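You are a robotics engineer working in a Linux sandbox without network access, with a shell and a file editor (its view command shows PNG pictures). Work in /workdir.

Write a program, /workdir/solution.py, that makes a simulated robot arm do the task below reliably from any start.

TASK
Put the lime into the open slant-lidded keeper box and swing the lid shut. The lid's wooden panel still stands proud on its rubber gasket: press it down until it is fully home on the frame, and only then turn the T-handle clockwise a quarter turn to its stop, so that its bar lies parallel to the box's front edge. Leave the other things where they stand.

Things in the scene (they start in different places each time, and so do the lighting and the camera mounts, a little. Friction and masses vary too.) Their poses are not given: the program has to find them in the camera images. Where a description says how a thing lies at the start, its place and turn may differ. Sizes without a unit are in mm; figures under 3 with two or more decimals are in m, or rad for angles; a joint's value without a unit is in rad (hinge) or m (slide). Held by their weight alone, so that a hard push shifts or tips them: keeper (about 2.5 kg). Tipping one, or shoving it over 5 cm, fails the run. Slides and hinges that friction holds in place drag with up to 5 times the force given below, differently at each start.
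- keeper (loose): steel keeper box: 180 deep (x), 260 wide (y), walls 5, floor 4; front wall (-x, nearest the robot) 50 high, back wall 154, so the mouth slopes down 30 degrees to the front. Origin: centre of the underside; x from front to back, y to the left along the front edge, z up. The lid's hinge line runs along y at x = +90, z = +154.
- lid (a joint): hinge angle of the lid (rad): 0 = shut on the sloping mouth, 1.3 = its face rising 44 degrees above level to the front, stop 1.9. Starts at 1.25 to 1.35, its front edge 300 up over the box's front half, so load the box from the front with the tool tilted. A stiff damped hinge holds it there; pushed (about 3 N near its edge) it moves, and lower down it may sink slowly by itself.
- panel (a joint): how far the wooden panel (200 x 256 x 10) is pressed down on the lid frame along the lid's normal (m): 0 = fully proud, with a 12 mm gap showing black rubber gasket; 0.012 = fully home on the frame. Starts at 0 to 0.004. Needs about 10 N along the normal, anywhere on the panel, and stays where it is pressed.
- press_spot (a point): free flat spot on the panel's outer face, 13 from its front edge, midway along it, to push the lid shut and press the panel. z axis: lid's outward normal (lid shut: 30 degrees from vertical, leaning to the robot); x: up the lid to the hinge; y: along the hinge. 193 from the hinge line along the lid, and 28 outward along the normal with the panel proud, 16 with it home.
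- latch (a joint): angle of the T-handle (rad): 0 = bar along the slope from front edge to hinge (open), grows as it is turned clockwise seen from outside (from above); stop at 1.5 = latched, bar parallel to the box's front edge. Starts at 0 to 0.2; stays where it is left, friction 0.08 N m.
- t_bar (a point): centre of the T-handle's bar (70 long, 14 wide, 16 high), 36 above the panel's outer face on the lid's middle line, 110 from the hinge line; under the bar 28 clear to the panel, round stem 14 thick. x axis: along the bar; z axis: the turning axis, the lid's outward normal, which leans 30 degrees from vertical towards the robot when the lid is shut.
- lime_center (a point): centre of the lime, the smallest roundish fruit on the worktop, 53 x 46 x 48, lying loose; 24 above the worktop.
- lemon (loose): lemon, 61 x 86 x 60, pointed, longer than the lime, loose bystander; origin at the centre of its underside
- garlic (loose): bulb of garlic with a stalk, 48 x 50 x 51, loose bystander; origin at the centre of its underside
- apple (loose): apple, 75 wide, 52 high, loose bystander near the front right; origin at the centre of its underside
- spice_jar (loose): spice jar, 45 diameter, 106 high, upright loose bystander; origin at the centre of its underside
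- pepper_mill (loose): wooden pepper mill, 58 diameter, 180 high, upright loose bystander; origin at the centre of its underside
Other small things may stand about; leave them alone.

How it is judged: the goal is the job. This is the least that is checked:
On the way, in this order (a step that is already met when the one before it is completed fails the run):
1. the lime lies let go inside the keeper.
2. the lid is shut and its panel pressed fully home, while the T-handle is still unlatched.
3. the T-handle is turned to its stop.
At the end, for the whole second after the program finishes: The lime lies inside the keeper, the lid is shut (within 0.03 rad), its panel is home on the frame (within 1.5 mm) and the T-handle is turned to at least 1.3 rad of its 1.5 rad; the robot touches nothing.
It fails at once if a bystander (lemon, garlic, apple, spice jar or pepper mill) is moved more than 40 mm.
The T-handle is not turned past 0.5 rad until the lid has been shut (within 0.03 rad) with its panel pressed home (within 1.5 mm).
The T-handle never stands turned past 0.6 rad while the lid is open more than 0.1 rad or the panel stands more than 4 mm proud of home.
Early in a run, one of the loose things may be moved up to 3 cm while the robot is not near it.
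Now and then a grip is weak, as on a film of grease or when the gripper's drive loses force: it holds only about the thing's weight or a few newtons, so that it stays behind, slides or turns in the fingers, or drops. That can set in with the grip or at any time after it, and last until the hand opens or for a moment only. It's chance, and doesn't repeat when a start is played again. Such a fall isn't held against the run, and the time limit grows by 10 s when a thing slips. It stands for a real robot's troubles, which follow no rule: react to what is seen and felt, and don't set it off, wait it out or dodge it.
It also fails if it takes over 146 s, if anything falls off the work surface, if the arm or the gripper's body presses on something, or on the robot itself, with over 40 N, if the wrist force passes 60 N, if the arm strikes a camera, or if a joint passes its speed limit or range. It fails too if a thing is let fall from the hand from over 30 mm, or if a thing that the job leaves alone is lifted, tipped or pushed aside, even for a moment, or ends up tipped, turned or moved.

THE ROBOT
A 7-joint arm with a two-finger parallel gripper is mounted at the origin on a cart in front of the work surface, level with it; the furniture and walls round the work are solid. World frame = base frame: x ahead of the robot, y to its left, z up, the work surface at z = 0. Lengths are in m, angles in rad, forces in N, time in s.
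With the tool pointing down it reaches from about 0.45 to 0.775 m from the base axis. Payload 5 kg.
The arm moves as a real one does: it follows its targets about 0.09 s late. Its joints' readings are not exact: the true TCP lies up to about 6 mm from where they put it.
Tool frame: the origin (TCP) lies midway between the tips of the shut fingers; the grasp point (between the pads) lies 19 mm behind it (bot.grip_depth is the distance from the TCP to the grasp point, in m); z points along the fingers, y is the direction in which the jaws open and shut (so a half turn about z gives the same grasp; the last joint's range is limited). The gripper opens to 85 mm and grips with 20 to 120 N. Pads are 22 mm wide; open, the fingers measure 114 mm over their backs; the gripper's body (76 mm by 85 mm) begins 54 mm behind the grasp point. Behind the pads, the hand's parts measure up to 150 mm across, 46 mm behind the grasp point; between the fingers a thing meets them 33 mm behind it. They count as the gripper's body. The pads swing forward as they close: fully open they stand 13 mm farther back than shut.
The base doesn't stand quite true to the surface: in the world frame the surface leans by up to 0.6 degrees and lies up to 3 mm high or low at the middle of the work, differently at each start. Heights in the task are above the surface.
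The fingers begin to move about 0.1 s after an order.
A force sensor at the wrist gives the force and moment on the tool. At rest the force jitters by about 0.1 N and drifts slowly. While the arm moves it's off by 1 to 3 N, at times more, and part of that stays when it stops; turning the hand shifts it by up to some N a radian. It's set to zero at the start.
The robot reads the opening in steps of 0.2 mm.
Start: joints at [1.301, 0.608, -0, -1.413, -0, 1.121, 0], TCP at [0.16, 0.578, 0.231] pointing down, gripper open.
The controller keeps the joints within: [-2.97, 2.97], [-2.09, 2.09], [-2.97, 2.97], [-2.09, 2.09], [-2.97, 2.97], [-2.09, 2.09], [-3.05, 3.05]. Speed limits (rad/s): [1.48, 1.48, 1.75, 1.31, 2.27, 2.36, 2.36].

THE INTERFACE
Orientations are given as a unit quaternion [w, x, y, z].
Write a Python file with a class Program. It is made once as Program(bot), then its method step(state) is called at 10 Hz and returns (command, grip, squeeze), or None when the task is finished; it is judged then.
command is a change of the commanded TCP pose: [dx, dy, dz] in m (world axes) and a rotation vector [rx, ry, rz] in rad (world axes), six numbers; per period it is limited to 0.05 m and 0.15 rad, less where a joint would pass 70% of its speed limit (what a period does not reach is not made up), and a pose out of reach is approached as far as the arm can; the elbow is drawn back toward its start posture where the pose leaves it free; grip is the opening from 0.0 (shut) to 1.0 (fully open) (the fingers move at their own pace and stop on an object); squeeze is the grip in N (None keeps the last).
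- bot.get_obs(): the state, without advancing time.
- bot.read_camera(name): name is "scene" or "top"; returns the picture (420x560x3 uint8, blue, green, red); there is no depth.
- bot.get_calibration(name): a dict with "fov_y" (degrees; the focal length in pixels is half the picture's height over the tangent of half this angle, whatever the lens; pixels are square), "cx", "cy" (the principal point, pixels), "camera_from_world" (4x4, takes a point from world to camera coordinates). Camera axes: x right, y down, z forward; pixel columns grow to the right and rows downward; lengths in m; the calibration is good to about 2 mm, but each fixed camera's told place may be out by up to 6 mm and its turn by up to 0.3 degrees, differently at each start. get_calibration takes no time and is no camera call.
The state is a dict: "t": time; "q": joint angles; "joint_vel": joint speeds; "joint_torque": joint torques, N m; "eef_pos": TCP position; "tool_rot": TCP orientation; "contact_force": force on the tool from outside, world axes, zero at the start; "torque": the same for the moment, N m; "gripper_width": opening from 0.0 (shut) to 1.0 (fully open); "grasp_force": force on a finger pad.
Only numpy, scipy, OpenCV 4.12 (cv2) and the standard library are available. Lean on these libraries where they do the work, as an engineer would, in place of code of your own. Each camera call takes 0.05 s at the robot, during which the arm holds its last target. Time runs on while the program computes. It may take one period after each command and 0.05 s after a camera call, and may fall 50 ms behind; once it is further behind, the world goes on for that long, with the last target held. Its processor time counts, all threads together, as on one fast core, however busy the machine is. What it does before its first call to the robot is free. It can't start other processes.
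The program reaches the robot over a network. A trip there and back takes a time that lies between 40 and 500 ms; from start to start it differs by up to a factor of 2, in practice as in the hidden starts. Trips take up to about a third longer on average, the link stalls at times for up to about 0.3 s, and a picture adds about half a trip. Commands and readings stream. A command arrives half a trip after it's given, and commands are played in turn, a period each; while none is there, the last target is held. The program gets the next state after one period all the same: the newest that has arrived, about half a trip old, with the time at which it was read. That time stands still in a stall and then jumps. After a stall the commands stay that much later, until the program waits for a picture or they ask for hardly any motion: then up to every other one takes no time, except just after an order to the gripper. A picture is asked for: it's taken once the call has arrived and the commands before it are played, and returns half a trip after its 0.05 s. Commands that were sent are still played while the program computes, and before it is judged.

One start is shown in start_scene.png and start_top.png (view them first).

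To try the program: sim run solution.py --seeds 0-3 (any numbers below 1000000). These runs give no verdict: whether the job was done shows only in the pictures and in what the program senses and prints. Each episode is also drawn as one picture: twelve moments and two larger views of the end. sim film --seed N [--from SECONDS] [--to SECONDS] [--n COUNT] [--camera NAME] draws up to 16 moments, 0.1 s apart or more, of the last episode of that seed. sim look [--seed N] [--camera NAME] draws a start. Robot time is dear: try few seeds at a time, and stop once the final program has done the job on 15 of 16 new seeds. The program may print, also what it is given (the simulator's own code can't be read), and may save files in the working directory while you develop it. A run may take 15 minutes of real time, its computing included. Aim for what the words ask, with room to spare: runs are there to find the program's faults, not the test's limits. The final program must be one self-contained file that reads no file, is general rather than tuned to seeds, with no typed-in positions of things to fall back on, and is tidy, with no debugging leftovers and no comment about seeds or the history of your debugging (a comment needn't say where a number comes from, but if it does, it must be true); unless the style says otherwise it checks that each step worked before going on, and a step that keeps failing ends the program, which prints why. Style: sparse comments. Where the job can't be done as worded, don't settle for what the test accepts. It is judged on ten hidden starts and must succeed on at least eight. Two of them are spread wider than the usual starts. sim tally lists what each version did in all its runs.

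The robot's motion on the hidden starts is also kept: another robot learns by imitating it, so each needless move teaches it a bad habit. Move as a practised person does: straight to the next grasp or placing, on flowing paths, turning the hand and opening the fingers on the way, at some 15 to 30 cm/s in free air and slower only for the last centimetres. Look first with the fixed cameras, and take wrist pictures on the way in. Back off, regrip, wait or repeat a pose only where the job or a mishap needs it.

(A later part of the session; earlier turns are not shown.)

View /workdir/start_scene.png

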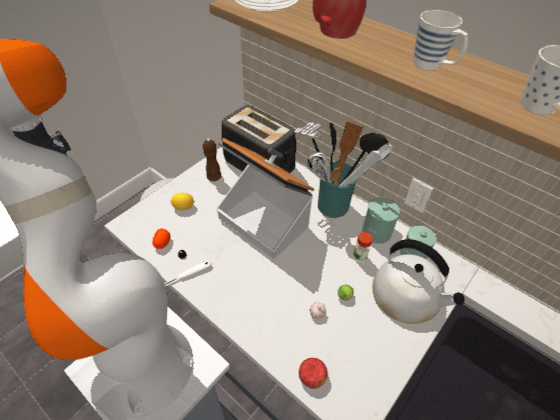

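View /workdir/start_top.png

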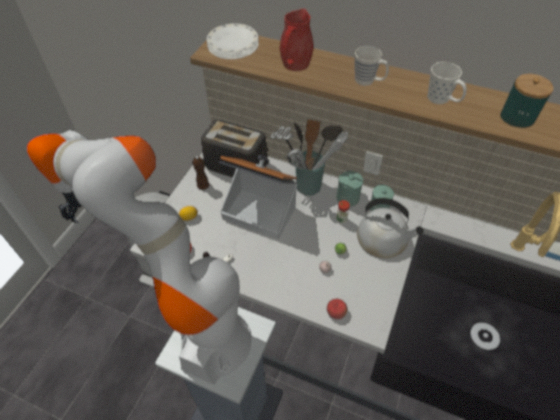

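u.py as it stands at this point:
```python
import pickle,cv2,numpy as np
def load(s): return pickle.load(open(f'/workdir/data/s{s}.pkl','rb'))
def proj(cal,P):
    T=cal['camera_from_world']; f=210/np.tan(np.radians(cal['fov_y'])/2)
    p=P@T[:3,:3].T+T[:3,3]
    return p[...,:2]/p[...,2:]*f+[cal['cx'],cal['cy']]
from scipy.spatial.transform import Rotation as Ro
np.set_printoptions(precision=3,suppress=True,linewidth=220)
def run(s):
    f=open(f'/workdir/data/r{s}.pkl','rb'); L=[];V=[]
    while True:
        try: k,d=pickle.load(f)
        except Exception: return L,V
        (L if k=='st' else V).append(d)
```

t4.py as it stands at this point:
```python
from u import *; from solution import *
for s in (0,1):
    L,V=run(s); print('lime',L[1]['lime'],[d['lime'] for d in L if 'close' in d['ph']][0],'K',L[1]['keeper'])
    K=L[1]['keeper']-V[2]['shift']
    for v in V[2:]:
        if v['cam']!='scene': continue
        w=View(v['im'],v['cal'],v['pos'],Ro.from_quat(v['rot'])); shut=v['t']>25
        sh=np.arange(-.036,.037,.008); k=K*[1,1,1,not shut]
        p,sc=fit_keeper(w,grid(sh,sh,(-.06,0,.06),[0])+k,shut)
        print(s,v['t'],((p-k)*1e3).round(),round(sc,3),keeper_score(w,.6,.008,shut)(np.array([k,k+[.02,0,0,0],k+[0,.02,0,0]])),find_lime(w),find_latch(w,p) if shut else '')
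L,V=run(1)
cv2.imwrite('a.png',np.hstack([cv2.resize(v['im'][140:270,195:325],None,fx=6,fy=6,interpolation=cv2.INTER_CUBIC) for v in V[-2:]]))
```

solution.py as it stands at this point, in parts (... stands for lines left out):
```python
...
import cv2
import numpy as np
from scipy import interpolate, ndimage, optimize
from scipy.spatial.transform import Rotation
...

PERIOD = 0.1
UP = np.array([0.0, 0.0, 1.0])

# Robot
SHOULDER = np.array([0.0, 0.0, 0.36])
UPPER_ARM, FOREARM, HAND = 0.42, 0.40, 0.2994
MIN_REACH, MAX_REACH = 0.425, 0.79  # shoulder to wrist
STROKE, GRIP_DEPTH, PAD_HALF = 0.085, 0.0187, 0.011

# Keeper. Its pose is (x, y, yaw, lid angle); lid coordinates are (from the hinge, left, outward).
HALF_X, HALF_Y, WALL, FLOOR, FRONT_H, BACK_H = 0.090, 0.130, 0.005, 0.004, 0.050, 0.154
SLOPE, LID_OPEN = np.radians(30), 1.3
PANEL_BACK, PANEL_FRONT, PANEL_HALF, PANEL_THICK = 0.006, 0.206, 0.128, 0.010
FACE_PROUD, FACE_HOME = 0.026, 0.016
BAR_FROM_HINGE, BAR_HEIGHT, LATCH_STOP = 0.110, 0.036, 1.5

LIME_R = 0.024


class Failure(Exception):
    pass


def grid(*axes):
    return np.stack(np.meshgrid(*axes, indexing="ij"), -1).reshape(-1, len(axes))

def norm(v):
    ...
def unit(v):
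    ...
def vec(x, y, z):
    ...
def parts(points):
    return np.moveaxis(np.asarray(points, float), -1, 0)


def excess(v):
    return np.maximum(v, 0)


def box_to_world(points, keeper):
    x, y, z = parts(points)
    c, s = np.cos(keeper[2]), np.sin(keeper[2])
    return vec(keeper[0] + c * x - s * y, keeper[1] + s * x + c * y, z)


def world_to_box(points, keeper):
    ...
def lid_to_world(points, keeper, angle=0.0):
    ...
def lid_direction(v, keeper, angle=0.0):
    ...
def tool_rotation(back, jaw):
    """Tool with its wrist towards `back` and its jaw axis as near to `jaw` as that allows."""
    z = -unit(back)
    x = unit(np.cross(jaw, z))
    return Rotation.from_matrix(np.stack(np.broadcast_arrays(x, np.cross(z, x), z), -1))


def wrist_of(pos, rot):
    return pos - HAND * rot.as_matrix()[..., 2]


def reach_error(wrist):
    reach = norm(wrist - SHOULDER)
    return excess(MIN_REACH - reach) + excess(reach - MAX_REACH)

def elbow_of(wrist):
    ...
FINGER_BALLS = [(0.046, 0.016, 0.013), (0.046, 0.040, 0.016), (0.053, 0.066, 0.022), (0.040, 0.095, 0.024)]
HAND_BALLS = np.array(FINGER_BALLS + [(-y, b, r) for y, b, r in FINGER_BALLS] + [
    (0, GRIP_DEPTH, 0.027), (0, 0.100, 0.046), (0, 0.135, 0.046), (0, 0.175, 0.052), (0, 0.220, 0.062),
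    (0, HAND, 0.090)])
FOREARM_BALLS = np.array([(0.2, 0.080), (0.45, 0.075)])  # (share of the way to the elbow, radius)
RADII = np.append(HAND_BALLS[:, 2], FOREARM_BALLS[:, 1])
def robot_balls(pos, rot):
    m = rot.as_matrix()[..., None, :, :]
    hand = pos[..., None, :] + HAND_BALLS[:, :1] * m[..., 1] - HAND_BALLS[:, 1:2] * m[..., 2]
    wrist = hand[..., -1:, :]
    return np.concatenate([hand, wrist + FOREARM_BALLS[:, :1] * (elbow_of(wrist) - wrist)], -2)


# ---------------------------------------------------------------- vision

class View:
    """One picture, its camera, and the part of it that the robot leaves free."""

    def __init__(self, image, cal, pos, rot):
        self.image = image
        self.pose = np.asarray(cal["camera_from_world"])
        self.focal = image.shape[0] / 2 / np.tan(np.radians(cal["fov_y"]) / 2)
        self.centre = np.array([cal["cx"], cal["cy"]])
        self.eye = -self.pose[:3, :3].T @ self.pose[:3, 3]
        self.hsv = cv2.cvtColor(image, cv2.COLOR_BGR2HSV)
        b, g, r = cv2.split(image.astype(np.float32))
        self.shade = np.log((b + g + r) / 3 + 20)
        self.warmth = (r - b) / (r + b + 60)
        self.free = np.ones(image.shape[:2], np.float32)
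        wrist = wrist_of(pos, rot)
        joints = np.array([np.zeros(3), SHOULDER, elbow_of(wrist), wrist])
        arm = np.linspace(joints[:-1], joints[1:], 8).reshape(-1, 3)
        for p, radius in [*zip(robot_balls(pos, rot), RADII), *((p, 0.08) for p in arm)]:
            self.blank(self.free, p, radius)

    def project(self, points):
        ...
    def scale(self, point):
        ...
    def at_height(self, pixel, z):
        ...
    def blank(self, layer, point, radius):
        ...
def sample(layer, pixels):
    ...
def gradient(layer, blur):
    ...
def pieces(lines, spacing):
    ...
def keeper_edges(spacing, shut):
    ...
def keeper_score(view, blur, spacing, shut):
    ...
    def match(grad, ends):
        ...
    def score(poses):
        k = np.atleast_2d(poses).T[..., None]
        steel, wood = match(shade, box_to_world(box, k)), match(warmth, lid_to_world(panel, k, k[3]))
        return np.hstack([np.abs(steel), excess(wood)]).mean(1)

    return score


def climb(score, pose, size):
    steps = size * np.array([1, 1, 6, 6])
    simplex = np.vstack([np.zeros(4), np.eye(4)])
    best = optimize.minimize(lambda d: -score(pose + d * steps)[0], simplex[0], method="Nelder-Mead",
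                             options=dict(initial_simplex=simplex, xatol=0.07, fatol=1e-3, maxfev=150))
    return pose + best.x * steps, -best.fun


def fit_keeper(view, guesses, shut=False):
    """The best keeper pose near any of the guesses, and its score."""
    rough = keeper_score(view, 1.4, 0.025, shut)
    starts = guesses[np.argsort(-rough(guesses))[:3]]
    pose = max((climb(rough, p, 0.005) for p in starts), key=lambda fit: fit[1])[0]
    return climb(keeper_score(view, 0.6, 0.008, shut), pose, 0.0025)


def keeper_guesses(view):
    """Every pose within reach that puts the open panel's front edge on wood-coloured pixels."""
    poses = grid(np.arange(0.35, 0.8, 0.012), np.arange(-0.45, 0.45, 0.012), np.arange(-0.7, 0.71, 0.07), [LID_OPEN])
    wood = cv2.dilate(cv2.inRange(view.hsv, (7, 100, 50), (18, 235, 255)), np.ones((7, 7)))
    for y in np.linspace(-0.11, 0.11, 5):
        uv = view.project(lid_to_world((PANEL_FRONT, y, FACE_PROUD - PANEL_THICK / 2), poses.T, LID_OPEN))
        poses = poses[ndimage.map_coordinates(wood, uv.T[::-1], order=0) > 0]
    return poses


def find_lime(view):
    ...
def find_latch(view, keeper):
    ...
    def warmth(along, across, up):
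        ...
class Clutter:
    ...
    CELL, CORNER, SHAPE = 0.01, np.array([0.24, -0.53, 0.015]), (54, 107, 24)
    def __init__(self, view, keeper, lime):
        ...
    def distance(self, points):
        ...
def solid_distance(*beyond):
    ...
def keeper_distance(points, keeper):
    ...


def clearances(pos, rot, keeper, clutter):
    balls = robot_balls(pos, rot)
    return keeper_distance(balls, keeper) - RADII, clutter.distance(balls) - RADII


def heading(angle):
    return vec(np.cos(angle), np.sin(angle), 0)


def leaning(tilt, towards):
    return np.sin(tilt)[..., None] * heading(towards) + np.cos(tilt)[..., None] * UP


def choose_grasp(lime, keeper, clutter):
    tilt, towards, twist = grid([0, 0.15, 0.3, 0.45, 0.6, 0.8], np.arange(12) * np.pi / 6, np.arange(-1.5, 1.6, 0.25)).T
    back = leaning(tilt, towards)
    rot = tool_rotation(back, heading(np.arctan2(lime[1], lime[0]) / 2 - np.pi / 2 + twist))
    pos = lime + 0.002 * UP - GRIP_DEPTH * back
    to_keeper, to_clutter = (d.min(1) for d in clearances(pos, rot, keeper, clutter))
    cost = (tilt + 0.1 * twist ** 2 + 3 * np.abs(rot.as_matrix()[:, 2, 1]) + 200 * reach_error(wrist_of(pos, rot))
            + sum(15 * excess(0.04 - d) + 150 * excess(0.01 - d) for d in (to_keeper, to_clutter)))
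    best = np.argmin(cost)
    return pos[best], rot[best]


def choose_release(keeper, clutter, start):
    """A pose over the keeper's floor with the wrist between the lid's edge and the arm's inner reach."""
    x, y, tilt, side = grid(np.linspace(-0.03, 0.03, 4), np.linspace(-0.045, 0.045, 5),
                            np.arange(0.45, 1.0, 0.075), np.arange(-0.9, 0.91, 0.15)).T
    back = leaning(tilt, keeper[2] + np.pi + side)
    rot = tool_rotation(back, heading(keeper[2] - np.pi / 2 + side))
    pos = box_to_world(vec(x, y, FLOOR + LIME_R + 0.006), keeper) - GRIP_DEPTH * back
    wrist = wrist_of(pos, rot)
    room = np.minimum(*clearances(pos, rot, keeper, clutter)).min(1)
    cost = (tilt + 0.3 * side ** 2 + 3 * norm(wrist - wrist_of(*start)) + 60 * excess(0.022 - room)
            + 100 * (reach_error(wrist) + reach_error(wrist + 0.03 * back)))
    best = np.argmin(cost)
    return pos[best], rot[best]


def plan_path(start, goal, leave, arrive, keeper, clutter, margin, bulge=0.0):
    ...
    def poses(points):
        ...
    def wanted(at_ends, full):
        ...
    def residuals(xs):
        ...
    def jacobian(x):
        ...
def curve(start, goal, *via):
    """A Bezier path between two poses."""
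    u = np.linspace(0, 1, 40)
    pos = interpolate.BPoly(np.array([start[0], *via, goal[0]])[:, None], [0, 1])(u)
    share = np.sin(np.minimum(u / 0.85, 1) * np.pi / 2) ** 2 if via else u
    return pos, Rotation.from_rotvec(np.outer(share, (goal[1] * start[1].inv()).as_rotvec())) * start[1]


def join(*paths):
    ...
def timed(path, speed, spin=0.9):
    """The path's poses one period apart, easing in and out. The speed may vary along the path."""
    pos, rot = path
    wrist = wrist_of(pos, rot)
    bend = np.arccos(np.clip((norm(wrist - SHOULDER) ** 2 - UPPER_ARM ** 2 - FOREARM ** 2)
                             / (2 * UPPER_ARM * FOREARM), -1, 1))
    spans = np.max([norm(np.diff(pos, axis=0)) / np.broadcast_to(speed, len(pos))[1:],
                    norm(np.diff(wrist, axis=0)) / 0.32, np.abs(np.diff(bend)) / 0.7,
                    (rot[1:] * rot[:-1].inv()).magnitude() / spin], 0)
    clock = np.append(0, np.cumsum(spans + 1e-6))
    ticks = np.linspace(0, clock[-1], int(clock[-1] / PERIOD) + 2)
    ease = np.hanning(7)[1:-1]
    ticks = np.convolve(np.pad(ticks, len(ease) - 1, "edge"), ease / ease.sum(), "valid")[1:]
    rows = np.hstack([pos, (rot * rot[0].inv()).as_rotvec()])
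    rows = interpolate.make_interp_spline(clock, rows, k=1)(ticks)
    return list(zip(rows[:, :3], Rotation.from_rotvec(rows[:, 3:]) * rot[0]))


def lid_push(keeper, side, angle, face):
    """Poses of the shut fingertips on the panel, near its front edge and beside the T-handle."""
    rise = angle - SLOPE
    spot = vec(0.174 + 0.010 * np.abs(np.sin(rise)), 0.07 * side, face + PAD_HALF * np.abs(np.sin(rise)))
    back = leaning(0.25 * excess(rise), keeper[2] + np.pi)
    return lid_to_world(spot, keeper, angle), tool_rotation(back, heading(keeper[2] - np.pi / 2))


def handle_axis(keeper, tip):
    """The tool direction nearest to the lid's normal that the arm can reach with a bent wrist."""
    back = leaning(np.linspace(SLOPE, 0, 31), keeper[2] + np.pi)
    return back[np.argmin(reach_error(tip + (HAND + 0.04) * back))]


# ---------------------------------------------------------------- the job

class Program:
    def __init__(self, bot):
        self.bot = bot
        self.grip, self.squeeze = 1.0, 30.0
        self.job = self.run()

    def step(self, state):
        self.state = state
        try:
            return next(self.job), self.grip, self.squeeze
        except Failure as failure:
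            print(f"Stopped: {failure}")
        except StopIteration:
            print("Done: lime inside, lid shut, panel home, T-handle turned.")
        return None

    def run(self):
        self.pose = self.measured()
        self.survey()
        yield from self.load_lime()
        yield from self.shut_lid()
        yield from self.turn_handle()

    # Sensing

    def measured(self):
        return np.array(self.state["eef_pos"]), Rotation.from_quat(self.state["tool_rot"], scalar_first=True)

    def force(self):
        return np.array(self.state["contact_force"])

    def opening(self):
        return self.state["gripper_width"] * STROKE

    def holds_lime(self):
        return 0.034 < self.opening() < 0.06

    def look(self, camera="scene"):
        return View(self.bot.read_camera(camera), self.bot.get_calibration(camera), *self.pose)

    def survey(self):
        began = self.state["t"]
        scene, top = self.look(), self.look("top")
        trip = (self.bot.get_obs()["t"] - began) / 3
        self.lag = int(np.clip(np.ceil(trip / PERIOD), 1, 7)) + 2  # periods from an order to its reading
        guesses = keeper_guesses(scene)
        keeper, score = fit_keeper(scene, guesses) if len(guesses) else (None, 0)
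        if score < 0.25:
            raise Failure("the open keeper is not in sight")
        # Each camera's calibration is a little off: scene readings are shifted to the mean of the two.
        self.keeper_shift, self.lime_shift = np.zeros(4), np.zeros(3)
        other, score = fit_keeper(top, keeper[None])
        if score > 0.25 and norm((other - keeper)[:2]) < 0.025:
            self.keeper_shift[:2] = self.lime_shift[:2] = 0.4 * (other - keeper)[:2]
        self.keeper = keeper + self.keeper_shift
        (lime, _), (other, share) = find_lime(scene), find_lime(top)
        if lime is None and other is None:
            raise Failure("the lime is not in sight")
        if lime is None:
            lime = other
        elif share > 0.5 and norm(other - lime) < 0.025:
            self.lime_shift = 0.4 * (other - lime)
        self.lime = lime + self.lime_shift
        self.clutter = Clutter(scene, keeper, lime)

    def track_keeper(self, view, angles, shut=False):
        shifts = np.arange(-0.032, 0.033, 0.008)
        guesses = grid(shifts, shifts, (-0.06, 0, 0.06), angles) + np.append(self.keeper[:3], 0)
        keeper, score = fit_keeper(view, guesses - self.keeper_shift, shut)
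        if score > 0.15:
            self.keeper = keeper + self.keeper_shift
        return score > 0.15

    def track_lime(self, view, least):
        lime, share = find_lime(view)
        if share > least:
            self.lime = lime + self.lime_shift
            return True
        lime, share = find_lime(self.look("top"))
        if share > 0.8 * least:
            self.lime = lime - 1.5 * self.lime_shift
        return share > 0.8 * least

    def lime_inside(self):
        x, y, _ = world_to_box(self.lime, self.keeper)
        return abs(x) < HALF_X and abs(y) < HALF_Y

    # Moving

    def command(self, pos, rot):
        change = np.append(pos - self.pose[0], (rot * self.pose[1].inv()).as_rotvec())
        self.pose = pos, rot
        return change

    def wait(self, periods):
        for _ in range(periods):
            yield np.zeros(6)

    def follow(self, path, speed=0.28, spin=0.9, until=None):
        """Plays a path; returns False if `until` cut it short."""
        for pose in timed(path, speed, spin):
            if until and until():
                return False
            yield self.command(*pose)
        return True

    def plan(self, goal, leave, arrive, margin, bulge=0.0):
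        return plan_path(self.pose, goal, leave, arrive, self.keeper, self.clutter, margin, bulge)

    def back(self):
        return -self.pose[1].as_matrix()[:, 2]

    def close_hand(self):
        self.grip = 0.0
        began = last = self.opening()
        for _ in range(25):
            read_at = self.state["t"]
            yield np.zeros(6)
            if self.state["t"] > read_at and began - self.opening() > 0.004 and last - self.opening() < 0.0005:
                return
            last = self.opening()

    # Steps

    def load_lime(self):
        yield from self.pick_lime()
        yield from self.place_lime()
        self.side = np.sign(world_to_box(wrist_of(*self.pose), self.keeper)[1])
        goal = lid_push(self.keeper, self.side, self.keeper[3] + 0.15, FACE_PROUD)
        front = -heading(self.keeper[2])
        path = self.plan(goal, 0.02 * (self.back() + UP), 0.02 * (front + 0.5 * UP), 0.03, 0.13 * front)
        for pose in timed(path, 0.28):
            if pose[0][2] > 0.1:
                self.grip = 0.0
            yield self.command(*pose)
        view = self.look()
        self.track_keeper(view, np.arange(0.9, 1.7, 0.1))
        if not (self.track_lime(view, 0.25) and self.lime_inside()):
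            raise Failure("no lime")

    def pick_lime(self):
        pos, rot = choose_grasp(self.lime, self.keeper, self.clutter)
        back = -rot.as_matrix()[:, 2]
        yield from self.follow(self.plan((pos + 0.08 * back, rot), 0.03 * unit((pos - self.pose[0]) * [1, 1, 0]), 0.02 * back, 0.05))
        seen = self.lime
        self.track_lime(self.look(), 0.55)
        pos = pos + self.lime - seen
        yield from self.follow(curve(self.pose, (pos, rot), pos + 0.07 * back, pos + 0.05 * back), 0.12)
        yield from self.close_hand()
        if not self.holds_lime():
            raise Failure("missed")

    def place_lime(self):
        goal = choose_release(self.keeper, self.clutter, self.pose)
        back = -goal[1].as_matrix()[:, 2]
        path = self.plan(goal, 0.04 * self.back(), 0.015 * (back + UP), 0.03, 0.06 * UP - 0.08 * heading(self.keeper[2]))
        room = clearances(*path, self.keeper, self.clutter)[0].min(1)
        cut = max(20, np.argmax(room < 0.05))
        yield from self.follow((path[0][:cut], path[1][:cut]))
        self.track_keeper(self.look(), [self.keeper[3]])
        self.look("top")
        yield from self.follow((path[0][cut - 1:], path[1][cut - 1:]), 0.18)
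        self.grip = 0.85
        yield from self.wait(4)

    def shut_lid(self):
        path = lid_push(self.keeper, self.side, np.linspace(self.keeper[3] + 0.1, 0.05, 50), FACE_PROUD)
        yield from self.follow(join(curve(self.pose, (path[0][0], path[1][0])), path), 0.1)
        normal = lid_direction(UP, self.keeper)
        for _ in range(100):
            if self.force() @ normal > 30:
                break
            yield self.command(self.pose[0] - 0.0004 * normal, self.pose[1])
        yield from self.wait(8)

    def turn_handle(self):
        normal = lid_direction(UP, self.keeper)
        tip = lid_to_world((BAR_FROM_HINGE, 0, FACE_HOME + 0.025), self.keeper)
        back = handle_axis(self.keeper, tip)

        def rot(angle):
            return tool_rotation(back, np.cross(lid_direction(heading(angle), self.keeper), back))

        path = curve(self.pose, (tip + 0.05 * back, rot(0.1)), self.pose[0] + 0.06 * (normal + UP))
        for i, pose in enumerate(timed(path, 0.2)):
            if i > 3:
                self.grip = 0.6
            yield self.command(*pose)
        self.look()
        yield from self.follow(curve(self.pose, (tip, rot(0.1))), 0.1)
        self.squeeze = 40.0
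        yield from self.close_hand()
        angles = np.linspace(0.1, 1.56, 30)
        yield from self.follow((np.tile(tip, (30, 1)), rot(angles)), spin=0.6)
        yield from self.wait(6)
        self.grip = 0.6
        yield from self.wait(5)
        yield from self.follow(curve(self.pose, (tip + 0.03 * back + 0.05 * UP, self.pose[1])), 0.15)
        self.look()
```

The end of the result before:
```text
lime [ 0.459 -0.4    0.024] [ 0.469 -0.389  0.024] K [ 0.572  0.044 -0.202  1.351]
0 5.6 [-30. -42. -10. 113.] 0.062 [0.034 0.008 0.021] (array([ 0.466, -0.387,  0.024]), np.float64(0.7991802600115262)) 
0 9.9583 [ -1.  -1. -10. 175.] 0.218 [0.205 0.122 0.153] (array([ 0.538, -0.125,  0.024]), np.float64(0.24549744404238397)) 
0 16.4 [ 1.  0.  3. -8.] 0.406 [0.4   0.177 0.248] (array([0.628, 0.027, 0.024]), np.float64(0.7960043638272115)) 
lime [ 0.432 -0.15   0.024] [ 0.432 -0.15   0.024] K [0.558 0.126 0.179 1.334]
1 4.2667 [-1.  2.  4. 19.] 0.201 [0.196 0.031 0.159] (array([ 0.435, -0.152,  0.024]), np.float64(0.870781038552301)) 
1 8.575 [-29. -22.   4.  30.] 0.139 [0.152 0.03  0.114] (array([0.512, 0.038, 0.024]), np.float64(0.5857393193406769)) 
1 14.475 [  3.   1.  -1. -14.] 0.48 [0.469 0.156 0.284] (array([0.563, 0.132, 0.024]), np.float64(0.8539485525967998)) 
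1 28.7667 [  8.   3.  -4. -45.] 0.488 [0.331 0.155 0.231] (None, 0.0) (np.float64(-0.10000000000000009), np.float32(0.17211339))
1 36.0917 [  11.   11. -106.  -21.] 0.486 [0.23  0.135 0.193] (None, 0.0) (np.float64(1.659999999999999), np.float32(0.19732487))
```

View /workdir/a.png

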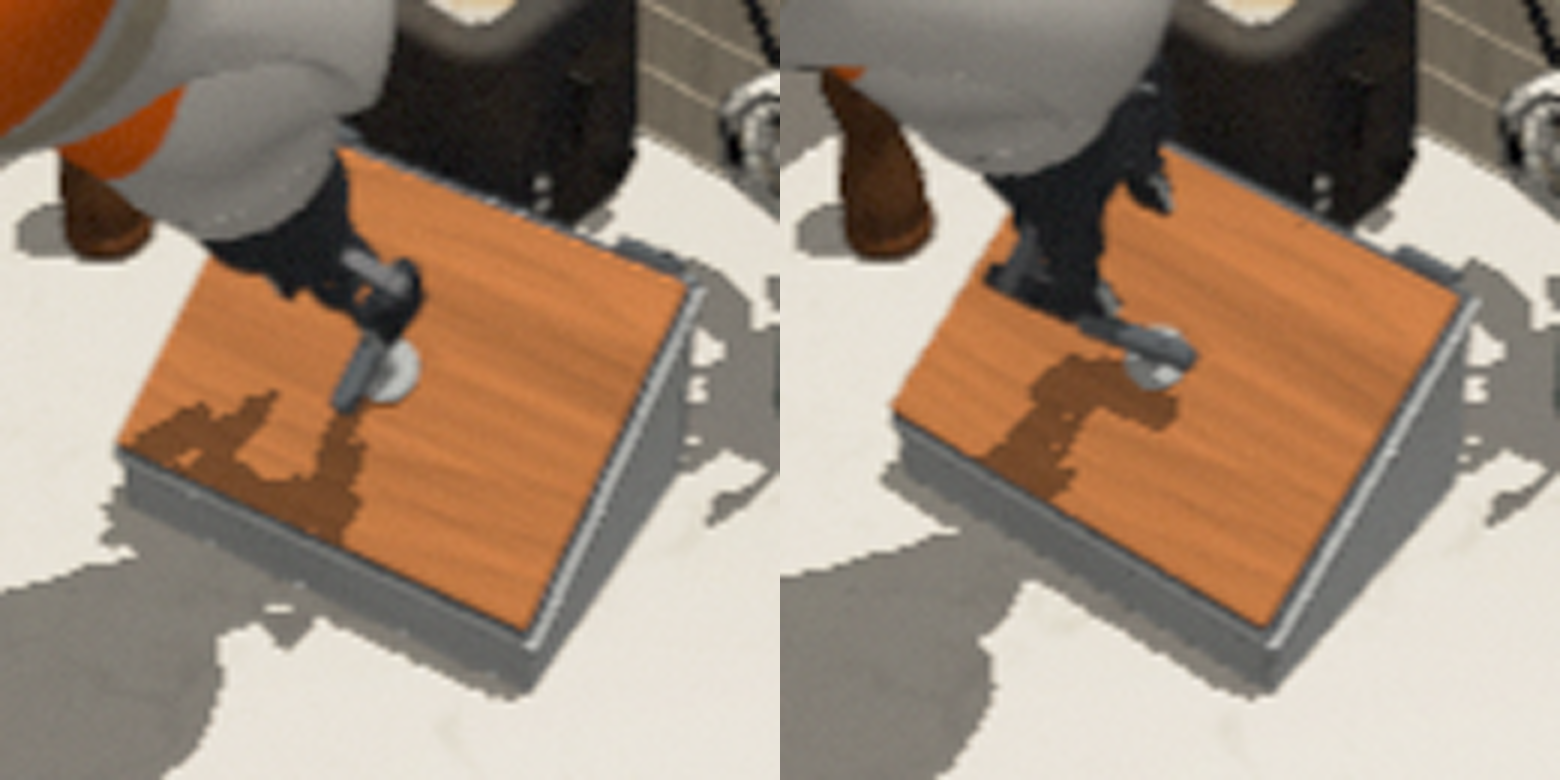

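```bash
cd /workdir; cp solution.py v1.py; cat > ed.py <<'E'
s=open('v1.py').read()
def rep(a,b):
    global s
    assert s.count(a)==1,(s.count(a),a); s=s.replace(a,b)
def between(a,b,new):
    global s
    i=s.index(a); j=s.index(b,i) if b else len(s); s=s[:i]+new+s[j:]
rep("0.425, 0.79","0.42, 0.79")
rep("0.085, 0.0187, 0.011\n","0.085, 0.0187, 0.011\nSTIFFNESS = 22e3  # N/m, fingertips on the keeper\n")
rep("def __init__(self, image, cal, pos, rot):","def __init__(self, image, cal, pos, rot, q):")
rep('''        wrist = wrist_of(pos, rot)
        joints = np.array([np.zeros(3), SHOULDER, elbow_of(wrist), wrist])
''','''        joints = np.array([np.zeros(3), SHOULDER, SHOULDER + UPPER_ARM * leaning(q[1], q[0]), wrist_of(pos, rot)])
''')
rep("*zip(robot_balls(pos, rot), RADII), *((p, 0.08)","*zip(robot_balls(pos, rot), HAND_BALLS[:, 2]), *((p, 0.075)")
between("def heading(","def choose_grasp","")
rep("def box_to_world(",'''def heading(angle):
    return vec(np.cos(angle), np.sin(angle), 0)


def leaning(tilt, towards):
    return vec(np.sin(tilt) * np.cos(towards), np.sin(tilt) * np.sin(towards), np.cos(tilt))


def box_to_world(''')
rep('''def wrist_of(pos, rot):
    return pos - HAND * rot.as_matrix()[..., 2]
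''','''def back_of(rot):
    return -rot.as_matrix()[..., 2]


def wrist_of(pos, rot):
    return pos + HAND * back_of(rot)
''')
rep('''# ---------------------------------------------------------------- vision
''','''def sight_gap(pos, rot, eye, point):
    """By how much the hand and forearm miss the line of sight to a point."""
    return (norm(np.cross(robot_balls(pos, rot) - point, unit(eye - point))) - RADII).min(-1)


# ---------------------------------------------------------------- vision
''')
between("def climb(","def keeper_guesses",'''def climb(score, pose, steps):
    simplex = np.vstack([np.zeros(len(steps)), np.eye(len(steps))])
    best = optimize.minimize(lambda d: -score(pose + d @ steps)[0], simplex[0], method="Nelder-Mead",
                             options=dict(initial_simplex=simplex, xatol=0.07, fatol=1e-3, maxfev=150))
    return pose + best.x @ steps, -best.fun


def fit_keeper(view, guesses, known=None, fit_lid=True, shut=False):
    """The best keeper pose near any of the guesses, and its score. A known pose wins close calls."""
    steps = np.diag([0.005, 0.005, 0.03, 0.03])[:3 + fit_lid]
    rough, fine = keeper_score(view, 1.4, 0.025, shut), keeper_score(view, 0.6, 0.008, shut)
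    starts = guesses[np.argsort(-rough(guesses))[:3]]
    pose = max((climb(rough, p, steps) for p in starts), key=lambda fit: fit[1])[0]
    best = climb(fine, pose, steps / 2)
    near = best if known is None else climb(fine, known, steps / 2)
    return best if best[1] > 1.1 * near[1] else near


''')
between("def choose_grasp","def choose_release",'''def choose_grasp(lime, keeper, clutter, eye, jaw_angle):
    """A grasp with room for the fingers, as upright as may be, whose approach leaves the lime in sight."""
    tilt, towards, twist = grid([0, 0.15, 0.3, 0.45, 0.6, 0.8], np.arange(12) * np.pi / 6, np.arange(-6, 7) / 4).T
    back = leaning(tilt, towards)
    rot = tool_rotation(back, heading(jaw_angle + twist))
    pos = lime + 0.002 * UP - GRIP_DEPTH * back
    slant = np.abs(rot.as_matrix()[:, 2, 1])
    cost = (tilt + 0.1 * twist ** 2 + 3 * slant + 50 * excess(slant - 0.15) + 200 * reach_error(wrist_of(pos, rot))
            + 10 * np.clip(0.03 - sight_gap(pos + HOVER * back, rot, eye, lime), 0, 0.04))
    for room in clearances(pos, rot, keeper, clutter):
        cost += 15 * excess(0.035 - room.min(1)) + 150 * excess(0.01 - room.min(1))
    best = np.argmin(cost)
    return pos[best], rot[best]


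''')
rep("LIME_R = 0.024\n","LIME_R = 0.024\nHOVER = 0.08\nTRIES = 4\n")
between("    pos = box_to_world(vec(x, y, FLOOR","    best = np.argmin(cost)",'''    pos = box_to_world(vec(x, y, FLOOR + LIME_R + 0.01), keeper) - GRIP_DEPTH * back
    wrist = wrist_of(pos, rot)
    room = np.minimum(*clearances(pos, rot, keeper, clutter)).min(1)
    way_in = np.linspace(wrist, wrist_of(*start) + 0.1 * UP, 8) - SHOULDER
    way_room = keeper_distance(SHOULDER + MIN_REACH * unit(way_in), keeper).min(0) - HAND_BALLS[-1, 2]
    cost = (tilt + 0.3 * side ** 2 + 3 * norm(wrist - wrist_of(*start)) + 60 * excess(0.022 - room)
            + 60 * excess(0.022 - way_room) + 100 * (reach_error(wrist) + reach_error(wrist + 0.03 * back)))
''')
rep("np.minimum(u / 0.85, 1)","np.minimum(u / 0.7, 1)")
rep('''norm(np.diff(wrist, axis=0)) / 0.32, np.abs(np.diff(bend)) / 0.7,
                    (rot''','''norm(np.diff(wrist, axis=0)) / 0.3, norm(np.diff(elbow_of(wrist), axis=0)) / 0.3,
                    np.abs(np.diff(bend)) / 0.7, (rot''')
between("    rise = angle - SLOPE","    return lid_to_world(spot",'''    lean = 0.25 * excess(angle - SLOPE)
    rock = angle - SLOPE + lean  # the tips rock over their edges, so that they do not drag the keeper
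    spot = vec(0.176 + PAD_HALF * np.sign(rock) * (1 - np.cos(rock)), 0.07 * side,
               face + PAD_HALF * np.abs(np.sin(rock)))
    back = leaning(lean, keeper[2] + np.pi)
''')
rep('''that the arm can reach with a bent wrist."""''','''that the arm can reach."""''')
rep("(HAND + 0.04) * back))]\n",'''(HAND + 0.02) * back))]


def handle_rotation(keeper, back, angle):
    return tool_rotation(back, np.cross(back, lid_direction(heading(angle), keeper)))
''')
between("class Program:",None,'''class Program:
    def __init__(self, bot):
        self.bot = bot
        self.grip, self.squeeze = 1.0, 20.0
        self.force_zero = np.zeros(3)
        self.job = self.run()

    def step(self, state):
        self.state = state
        try:
            return next(self.job), self.grip, self.squeeze
        except Failure as failure:
            print(f"Stopped: {failure}.")
        except StopIteration:
            print("Done: lime inside, lid shut, panel home, T-handle turned.")
        return None

    def run(self):
        self.pose = self.measured()
        self.survey()
        yield from self.load_lime()
        yield from self.shut_lid()
        yield from self.latch()

    # Sensing

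    def measured(self):
        return np.array(self.state["eef_pos"]), Rotation.from_quat(self.state["tool_rot"], scalar_first=True)

    def force(self):
        return self.state["contact_force"] - self.force_zero

    def opening(self):
        return self.state["gripper_width"] * STROKE

    def holds_lime(self):
        return 0.03 < self.opening() < 0.06

    def holds_bar(self):
        return 0.009 < self.opening() < 0.024 and self.state["grasp_force"] > 15

    def picture(self, camera):
        image = self.bot.read_camera(camera)
        self.state = self.bot.get_obs()
        return View(image, self.bot.get_calibration(camera), *self.measured(), self.state["q"])

    def look(self):
        """A scene picture from a pose in free air, where the force reading is zeroed too."""
        view = self.picture("scene")
        if not self.on_target():
            yield from self.settle()
        self.force_zero = np.array(self.state["contact_force"])
        return view

    def survey(self):
        began = self.state["t"]
        scene, top = self.picture("scene"), self.picture("top")
        trip = (self.state["t"] - began) / 3
        self.lag = int(np.clip(np.ceil(trip / PERIOD), 2, 7)) + 2  # periods from an order to its reading
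        self.eye = scene.eye
        guesses = keeper_guesses(scene)
        keeper, score = fit_keeper(scene, guesses) if len(guesses) else (None, 0)
        if score < 0.25:
            raise Failure("the open keeper is not in sight")
        # Each camera's calibration is a little off, so readings are shifted to a point between the two.
        other, score = fit_keeper(top, keeper[None])
        gap = vec(*(other - keeper)[:2], 0)
        if score < 0.25 or norm(gap) > 0.025:
            gap = np.zeros(3)
        self.keeper_shift = np.append(0.4 * gap, 0)
        self.keeper = keeper + self.keeper_shift
        (lime, _), (other, share) = find_lime(scene), find_lime(top)
        if lime is None and other is None:
            raise Failure("the lime is not in sight")
        if lime is None:
            lime = other - gap
        elif share > 0.5 and norm(other - lime) < 0.02:
            gap = other - lime
        self.lime_gap = gap
        self.lime = lime + 0.4 * gap
        self.clutter = Clutter(scene, keeper, lime)

    def track_keeper(self, view, angles):
        """Updates the keeper's pose if enough of it shows. The lid is fitted if several angles are given."""
        known = np.append((self.keeper - self.keeper_shift)[:3], np.clip(self.keeper[3], min(angles), max(angles)))
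        shifts = np.arange(-0.032, 0.033, 0.008)
        guesses = grid(shifts, shifts, (-0.08, 0, 0.08), angles) + np.append(known[:3], 0)
        keeper, score = fit_keeper(view, guesses, known, fit_lid=len(angles) > 1, shut=min(angles) == 0)
        if score > 0.17:
            self.keeper = keeper + self.keeper_shift
        return score > 0.17

    def track_lime(self, view):
        """Updates the lime's place if most of it shows; inside the keeper a glimpse will do."""
        for camera, shift, least in (("scene", 0.4, 0.6), ("top", -0.6, 0.45)):
            lime, share = find_lime(view if camera == "scene" else self.picture(camera))
            if share > least or (lime is not None and self.in_keeper(lime)):
                self.lime = lime + shift * self.lime_gap
                return True
        return False

    def in_keeper(self, point):
        x, y, _ = world_to_box(point, self.keeper)
        return abs(x) < HALF_X and abs(y) < HALF_Y

    # Moving

    def command(self, pos, rot):
        change = np.append(pos - self.pose[0], (rot * self.pose[1].inv()).as_rotvec())
        self.pose = pos, rot
        return change

    def nudge(self, shift, turn=(0, 0, 0)):
        return self.command(self.pose[0] + shift, Rotation.from_rotvec(turn) * self.pose[1])

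    def wait(self, periods):
        end = self.state["t"] + (periods - 0.5) * PERIOD
        while periods > 0 or self.state["t"] < end:
            periods -= 1
            yield np.zeros(6)

    def on_target(self):
        pos, rot = self.measured()
        return norm(pos - self.pose[0]) < 0.0015 and (rot * self.pose[1].inv()).magnitude() < 0.012

    def settle(self):
        """Lets the arm come to rest, and counts further commands from where it really is."""
        still = 0
        for _ in range(30):
            before = self.measured()[0]
            yield from self.wait(1)
            still = still + 1 if norm(self.measured()[0] - before) < 0.0003 else 0
            if still >= (1 if self.on_target() else self.lag):
                break
        self.pose = self.measured()

    def follow(self, path, speed=0.28, watch=lambda: False):
        """Plays a path, calling `watch` each period; if that returns true, brakes and returns False."""
        change = np.zeros(6)
        for pose in timed(path, speed):
            if watch():
                for share in (0.5, 0.2):
                    yield self.nudge(share * change[:3], share * change[3:])
                return False
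            change = self.command(*pose)
            yield change
        return True

    def plan(self, goal, leave, arrive, margin, bulge=0.0):
        return plan_path(self.pose, goal, leave, arrive, self.keeper, self.clutter, margin, bulge)

    def grip_above(self, height, grip):
        def watch():
            if self.pose[0][2] > height:
                self.grip = grip
        return watch

    def close_hand(self):
        self.grip = 0.0
        began = self.opening()
        for _ in range(25):
            before = self.opening()
            yield from self.wait(1)
            if began - self.opening() > 0.004 and before - self.opening() < 0.0005:
                return

    # The lime

    def load_lime(self):
        for _ in range(TRIES):
            if not (yield from self.pick_lime()):
                continue
            if not (yield from self.place_lime()):
                yield from self.find_lost_lime()
            if self.in_keeper(self.lime):
                yield from self.rise_over_lid()
            if self.in_keeper(self.lime):
                return
        raise Failure("the lime could not be brought into the keeper")

    def grasp(self, jaw_angle):
        return choose_grasp(self.lime, self.keeper, self.clutter, self.eye, jaw_angle)

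    def pick_lime(self):
        pos, rot = self.grasp(np.arctan2(self.lime[1], self.lime[0]) / 2 - np.pi / 2)
        hover = pos + HOVER * back_of(rot), rot
        self.grip = 1.0
        if norm(hover[0] - self.pose[0]) < 0.13:
            path = curve(self.pose, hover, self.pose[0] + excess(hover[0][2] - self.pose[0][2]) * UP)
        else:
            path = self.plan(hover, self.way_out(hover[0]), 0.02 * back_of(rot), 0.05, self.round_keeper())
        yield from self.follow(path)
        view = yield from self.look()
        self.keeper_seen = self.track_keeper(view, self.keeper[3:])
        aim = self.lime
        for _ in range(10):
            before = self.lime
            if not self.track_lime(view) or norm(self.lime - before) < 0.006:
                break
            view = self.picture("scene")
        pos = pos + self.lime - aim
        if norm(self.lime - aim) > 0.01:
            jaw = rot.as_matrix()[:, 1]
            pos, rot = self.grasp(np.arctan2(jaw[1], jaw[0]))
        if norm(self.lime - aim) > 0.06:
            return False
        back = back_of(rot)
        path = curve(self.pose, (pos, rot), pos + HOVER * back, pos + 0.9 * HOVER * back, pos + 0.6 * HOVER * back)
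        if (yield from self.follow(path, np.linspace(0.16, 0.07, len(path[0])), lambda: norm(self.force()) > 10)):
            yield from self.close_hand()
            if self.holds_lime() and self.state["grasp_force"] > 8:
                return True
        print("No firm hold on the lime.")
        self.grip = 1.0
        yield from self.wait(3)
        return False

    def way_out(self, goal):
        if self.in_keeper(self.pose[0]):
            return 0.03 * (UP - heading(self.keeper[2]))
        return 0.03 * unit((goal - self.pose[0]) * [1, 1, 0]) if self.pose[0][2] > 0.08 else 0.04 * UP

    def round_keeper(self):
        return -0.1 * heading(self.keeper[2]) * self.in_keeper(self.pose[0])

    def path_into_keeper(self, leave, bulge):
        goal = choose_release(self.keeper, self.clutter, self.pose)
        return self.plan(goal, leave, 0.015 * (back_of(goal[1]) + UP), 0.03, bulge * (UP - heading(self.keeper[2])))

    def place_lime(self):
        def lost():
            self.lime = vec(*self.measured()[0][:2], LIME_R)
            return not self.holds_lime()

        pos, rot = self.path_into_keeper(0.05 * back_of(self.pose[1]), 0.07)
        if not self.keeper_seen:
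            # The arm has hidden the keeper since the start: look where it comes into sight again.
            outline = box_to_world(keeper_edges(0.06, False)[0][::2], self.keeper)
            shown = np.mean([sight_gap(pos, rot, self.eye, p) > 0 for p in outline], 0)
            clear = np.minimum.accumulate(clearances(pos, rot, self.keeper, self.clutter)[0].min(1)) > 0.04
            stop = 20 + np.argmax((clear * (shown + np.linspace(0, 0.3, len(pos))))[20:-10])
            if not (yield from self.follow((pos[:stop + 1], rot[:stop + 1]), watch=lost)):
                return False
            before = self.keeper
            self.track_keeper((yield from self.look()), self.keeper[3:])
            pos, rot = pos[stop:], rot[stop:]
            if norm((self.keeper - before)[:3] * [1, 1, HALF_Y]) > 0.005:
                pos, rot = self.path_into_keeper(0.015 * unit(pos[1] - pos[0]), 0.04)
        speed = np.clip(0.06 + 2 * norm(pos - pos[-1]), 0, 0.28)
        if not (yield from self.follow((pos, rot), speed, lost)) and not self.in_keeper(self.lime):
            return False
        self.lime = vec(*pos[-1, :2], LIME_R)
        self.grip = 0.85
        yield from self.wait(3)
        return True

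    def find_lost_lime(self):
        print("The lime slipped from the hand.")
        if self.track_lime((yield from self.look())):
            return
        for bearing in (0.7, -0.3):  # swing the arm out of the cameras' way
            aside = 0.42 * heading(bearing) + 0.25 * UP, tool_rotation(UP, heading(bearing / 2 - np.pi / 2))
            yield from self.follow(self.plan(aside, self.way_out(aside[0]), -0.01 * UP, 0.04, self.round_keeper()))
            if self.track_lime((yield from self.look())):
                return
        raise Failure("the dropped lime is not in sight")

    # The lid

    def rise_over_lid(self):
        self.side = np.copysign(1, world_to_box(wrist_of(*self.pose), self.keeper)[1])
        goal = lid_push(self.keeper, self.side, self.keeper[3] + 0.15, FACE_PROUD)
        front = -heading(self.keeper[2])
        path = self.plan(goal, 0.02 * (back_of(self.pose[1]) + UP), 0.02 * front + 0.01 * UP, 0.03, 0.13 * front)
        yield from self.follow(path, watch=self.grip_above(0.1, 0.0))
        view = yield from self.look()
        if not self.track_keeper(view, self.keeper[3] + np.arange(-0.3, 0.41, 0.1)):
            raise Failure("the keeper is no longer in sight")
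        self.track_lime(view)

    def shut_lid(self):
        for _ in range(TRIES):
            arc = lid_push(self.keeper, self.side, np.linspace(self.keeper[3] + 0.1, 0, 50), FACE_PROUD)
            log = []

            def blocked():
                log.append(self.panel_reading())
                return norm(self.force()) > 35

            self.grip = 0.0
            yield from self.follow(join(curve(self.pose, (arc[0][0], arc[1][0])), arc),
                                   np.minimum(np.linspace(0.9, 0.04, 90), 0.15), blocked)
            yield from self.settle()
            yield from self.press_panel(log)
            pressed_at = self.measured()[0] + self.force() / STIFFNESS * 0.7
            self.face = FACE_HOME
            yield from self.hover_over_handle(0.1, 0.055 * (lid_direction(UP, self.keeper) + UP))
            view = yield from self.look()
            if not self.track_keeper(view, (0, 0.1, 0.2, 0.3)):
                raise Failure("the keeper is no longer in sight")
            error = (pressed_at - lid_push(self.keeper, 0, 0.0, FACE_HOME)[0]) @ lid_direction(UP, self.keeper)
            if self.keeper[3] < 0.05 and error < 0.012:
                self.track_keeper(view, (0,))
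                self.face += (pressed_at - lid_push(self.keeper, 0, 0.0, FACE_HOME)[0]) @ lid_direction(UP, self.keeper)
                return
            print("The lid is not down yet.")
        raise Failure("the lid does not shut")

    def panel_reading(self):
        """The fingertips' height over the panel's expected home, and the force along its normal."""
        normal = lid_direction(UP, self.keeper)
        return (self.measured()[0] - lid_push(self.keeper, 0, 0.0, FACE_HOME)[0]) @ normal, self.force() @ normal

    def press_panel(self, log):
        normal = lid_direction(UP, self.keeper)
        # Readings come late, so the command leads the arm only by what a hard stop could take.
        for _ in range(200):
            log.append(self.panel_reading())
            load = norm(self.force())
            if load > 26:
                break
            lead = (self.measured()[0] - self.pose[0]) @ normal
            yield self.nudge(-np.clip((46 - load) / STIFFNESS - lead, 0, 0.002 / self.lag) * normal)
        height, push = np.transpose(log)
        hinge_drag = push[np.argmin(np.abs(height - 0.03))]
        if np.max(height[(height < 0.025) & (push > hinge_drag + 3)], initial=-1) - height[-1] > 0.005:
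            return
        # The panel was not felt to slide before this stop, so it may only be stiff: press harder.
        for _ in range(50):
            yield from self.wait(self.lag + 2)
            load = norm(self.force())
            if load > 50.5:
                return
            yield self.nudge(-min(54 - load, 15) / STIFFNESS * normal)
        raise Failure("the panel does not come to a stop")

    # The T-handle

    def handle_tip(self):
        return lid_to_world((BAR_FROM_HINGE + 0.001, 0, self.face + 0.024), self.keeper)

    def hover_over_handle(self, angle, lift):
        tip = self.handle_tip()
        back = handle_axis(self.keeper, tip)
        path = curve(self.pose, (tip + 0.02 * (back + UP), handle_rotation(self.keeper, back, angle)), self.pose[0] + lift)
        yield from self.follow(path, 0.2, self.grip_above(self.pose[0][2] + 0.06, 0.55))

    def latch(self):
        angle = 0.1
        for _ in range(TRIES):
            tip = self.handle_tip()
            back = handle_axis(self.keeper, tip)
            rot = handle_rotation(self.keeper, back, angle)
            path = curve(self.pose, (tip, rot), tip + 0.02 * back + 0.015 * UP)
            if (yield from self.follow(path, 0.1, lambda: norm(self.force()) > 10)):
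                self.squeeze = 50.0
                yield from self.close_hand()
                yield from self.turn_handle(back, angle)
            self.grip = 0.55
            yield from self.wait(3)
            clear = self.pose[0] + 0.02 * back
            yield from self.follow(curve(self.pose, (clear + 0.08 * UP, self.pose[1]), clear), 0.2)
            view = yield from self.look()
            self.track_keeper(view, (0,))
            angle = find_latch(view, self.keeper)[0]
            print('latch', angle)
            return
        raise Failure("the T-handle does not turn to its stop")

    def turn_handle(self, back, angle):
        """Turns until the stop is felt, bearing down on the keeper and yielding sideways so that it stays put."""
        gain = np.array([1.2e-4, 1.2e-4, 0.45e-4]) / self.lag
        drag, rate, read_at = [], 0.0, None
        while self.holds_bar() and angle < LATCH_STOP + 0.45 and norm(self.force()) < 45:
            torque = self.state["torque"] @ back
            jaw = self.measured()[1].as_matrix()[:, 1]
            turned = np.arctan2(jaw @ lid_direction((1, 0, 0), self.keeper), -jaw @ lid_direction((0, 1, 0), self.keeper))
            if turned < LATCH_STOP - 0.12 or not drag:
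                drag.append(torque)
            elif torque > np.median(drag[-8:]) + 0.2:
                return True
            rate = min(rate + 0.02, 0.06, max(0.012, (LATCH_STOP - angle) / 3))
            angle += rate
            shift = gain * (self.force() - 16 * UP) * (self.state["t"] != read_at)
            read_at = self.state["t"]
            yield self.command(self.pose[0] + shift, handle_rotation(self.keeper, back, angle))
        return False
''')
open('solution.py','w').write(s)
E
python3 ed.py
python3 - <<'E'
s=open('/workdir/dbg.txt').read()
s=s.replace("def look(s, camera='scene')","def picture(s, camera)").replace("super().look(camera)","super().picture(camera)").replace("cam=camera,","cam=camera,q=s.state['q'],")
s+='''    def track_keeper(s,v,a):
        k=s.keeper; r=super().track_keeper(v,a); print('  t %.1f keeper'%s.state['t'],r,((s.keeper-k)*1e3).round()[:3],s.keeper[3].round(3)); return r
    def track_lime(s,v):
        k=s.lime; r=super().track_lime(v); print('  t %.1f lime'%s.state['t'],r,((s.lime-k)*1e3).round()[:2],round(find_lime(v)[1],2)); return r
    def turn_handle(s,*a):
        r=yield from super().turn_handle(*a); print('  t %.1f turn'%s.state['t'],r,'face err %.1f'%(1e3*(s.face-FACE_HOME)),s.force().round(1),'lag',s.lag); return r
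'''
open('/workdir/dbg.txt','w').write(s)
E
cat > t4.py <<'E'
from u import *; from solution import *
L,V=run(1); o=[]
for v in V[-2:]:
    q=min(L,key=lambda d:abs(d['t']-v['t']-.5))['q']
    w=View(v['im'],v['cal'],v['pos'],Ro.from_quat(v['rot']),q); k=(L[1]['keeper']-v['shift'])*[1,1,1,0]; sh=np.arange(-.036,.037,.008)
    p,sc=fit_keeper(w,grid(sh,sh,(-.06,0,.06),[0])+k,None,False,True); print(p-k,sc)
    im=cv2.resize(v['im'][140:270,195:325],None,fx=7,fy=7,interpolation=cv2.INTER_CUBIC); b,pa=keeper_edges(.012,True)
    for u in w.project(np.vstack([box_to_world(b,p),lid_to_world(pa,p),lid_to_world([[.11,0,.052],[.11,0,.016]],p)])): cv2.circle(im,tuple(np.round((u-[195,140]+.5)*7-.5).astype(int)),2,(0,255,0),-1)
    o.append(im)
cv2.imwrite('a.png',np.hstack(o))
E
python3 t4.py
```

View /workdir/a.png

```text
[ 0.008  0.002 -0.001  0.   ] 0.48066696028130806
[ 0.011  0.011 -0.105  0.   ] 0.48437620840795065
```

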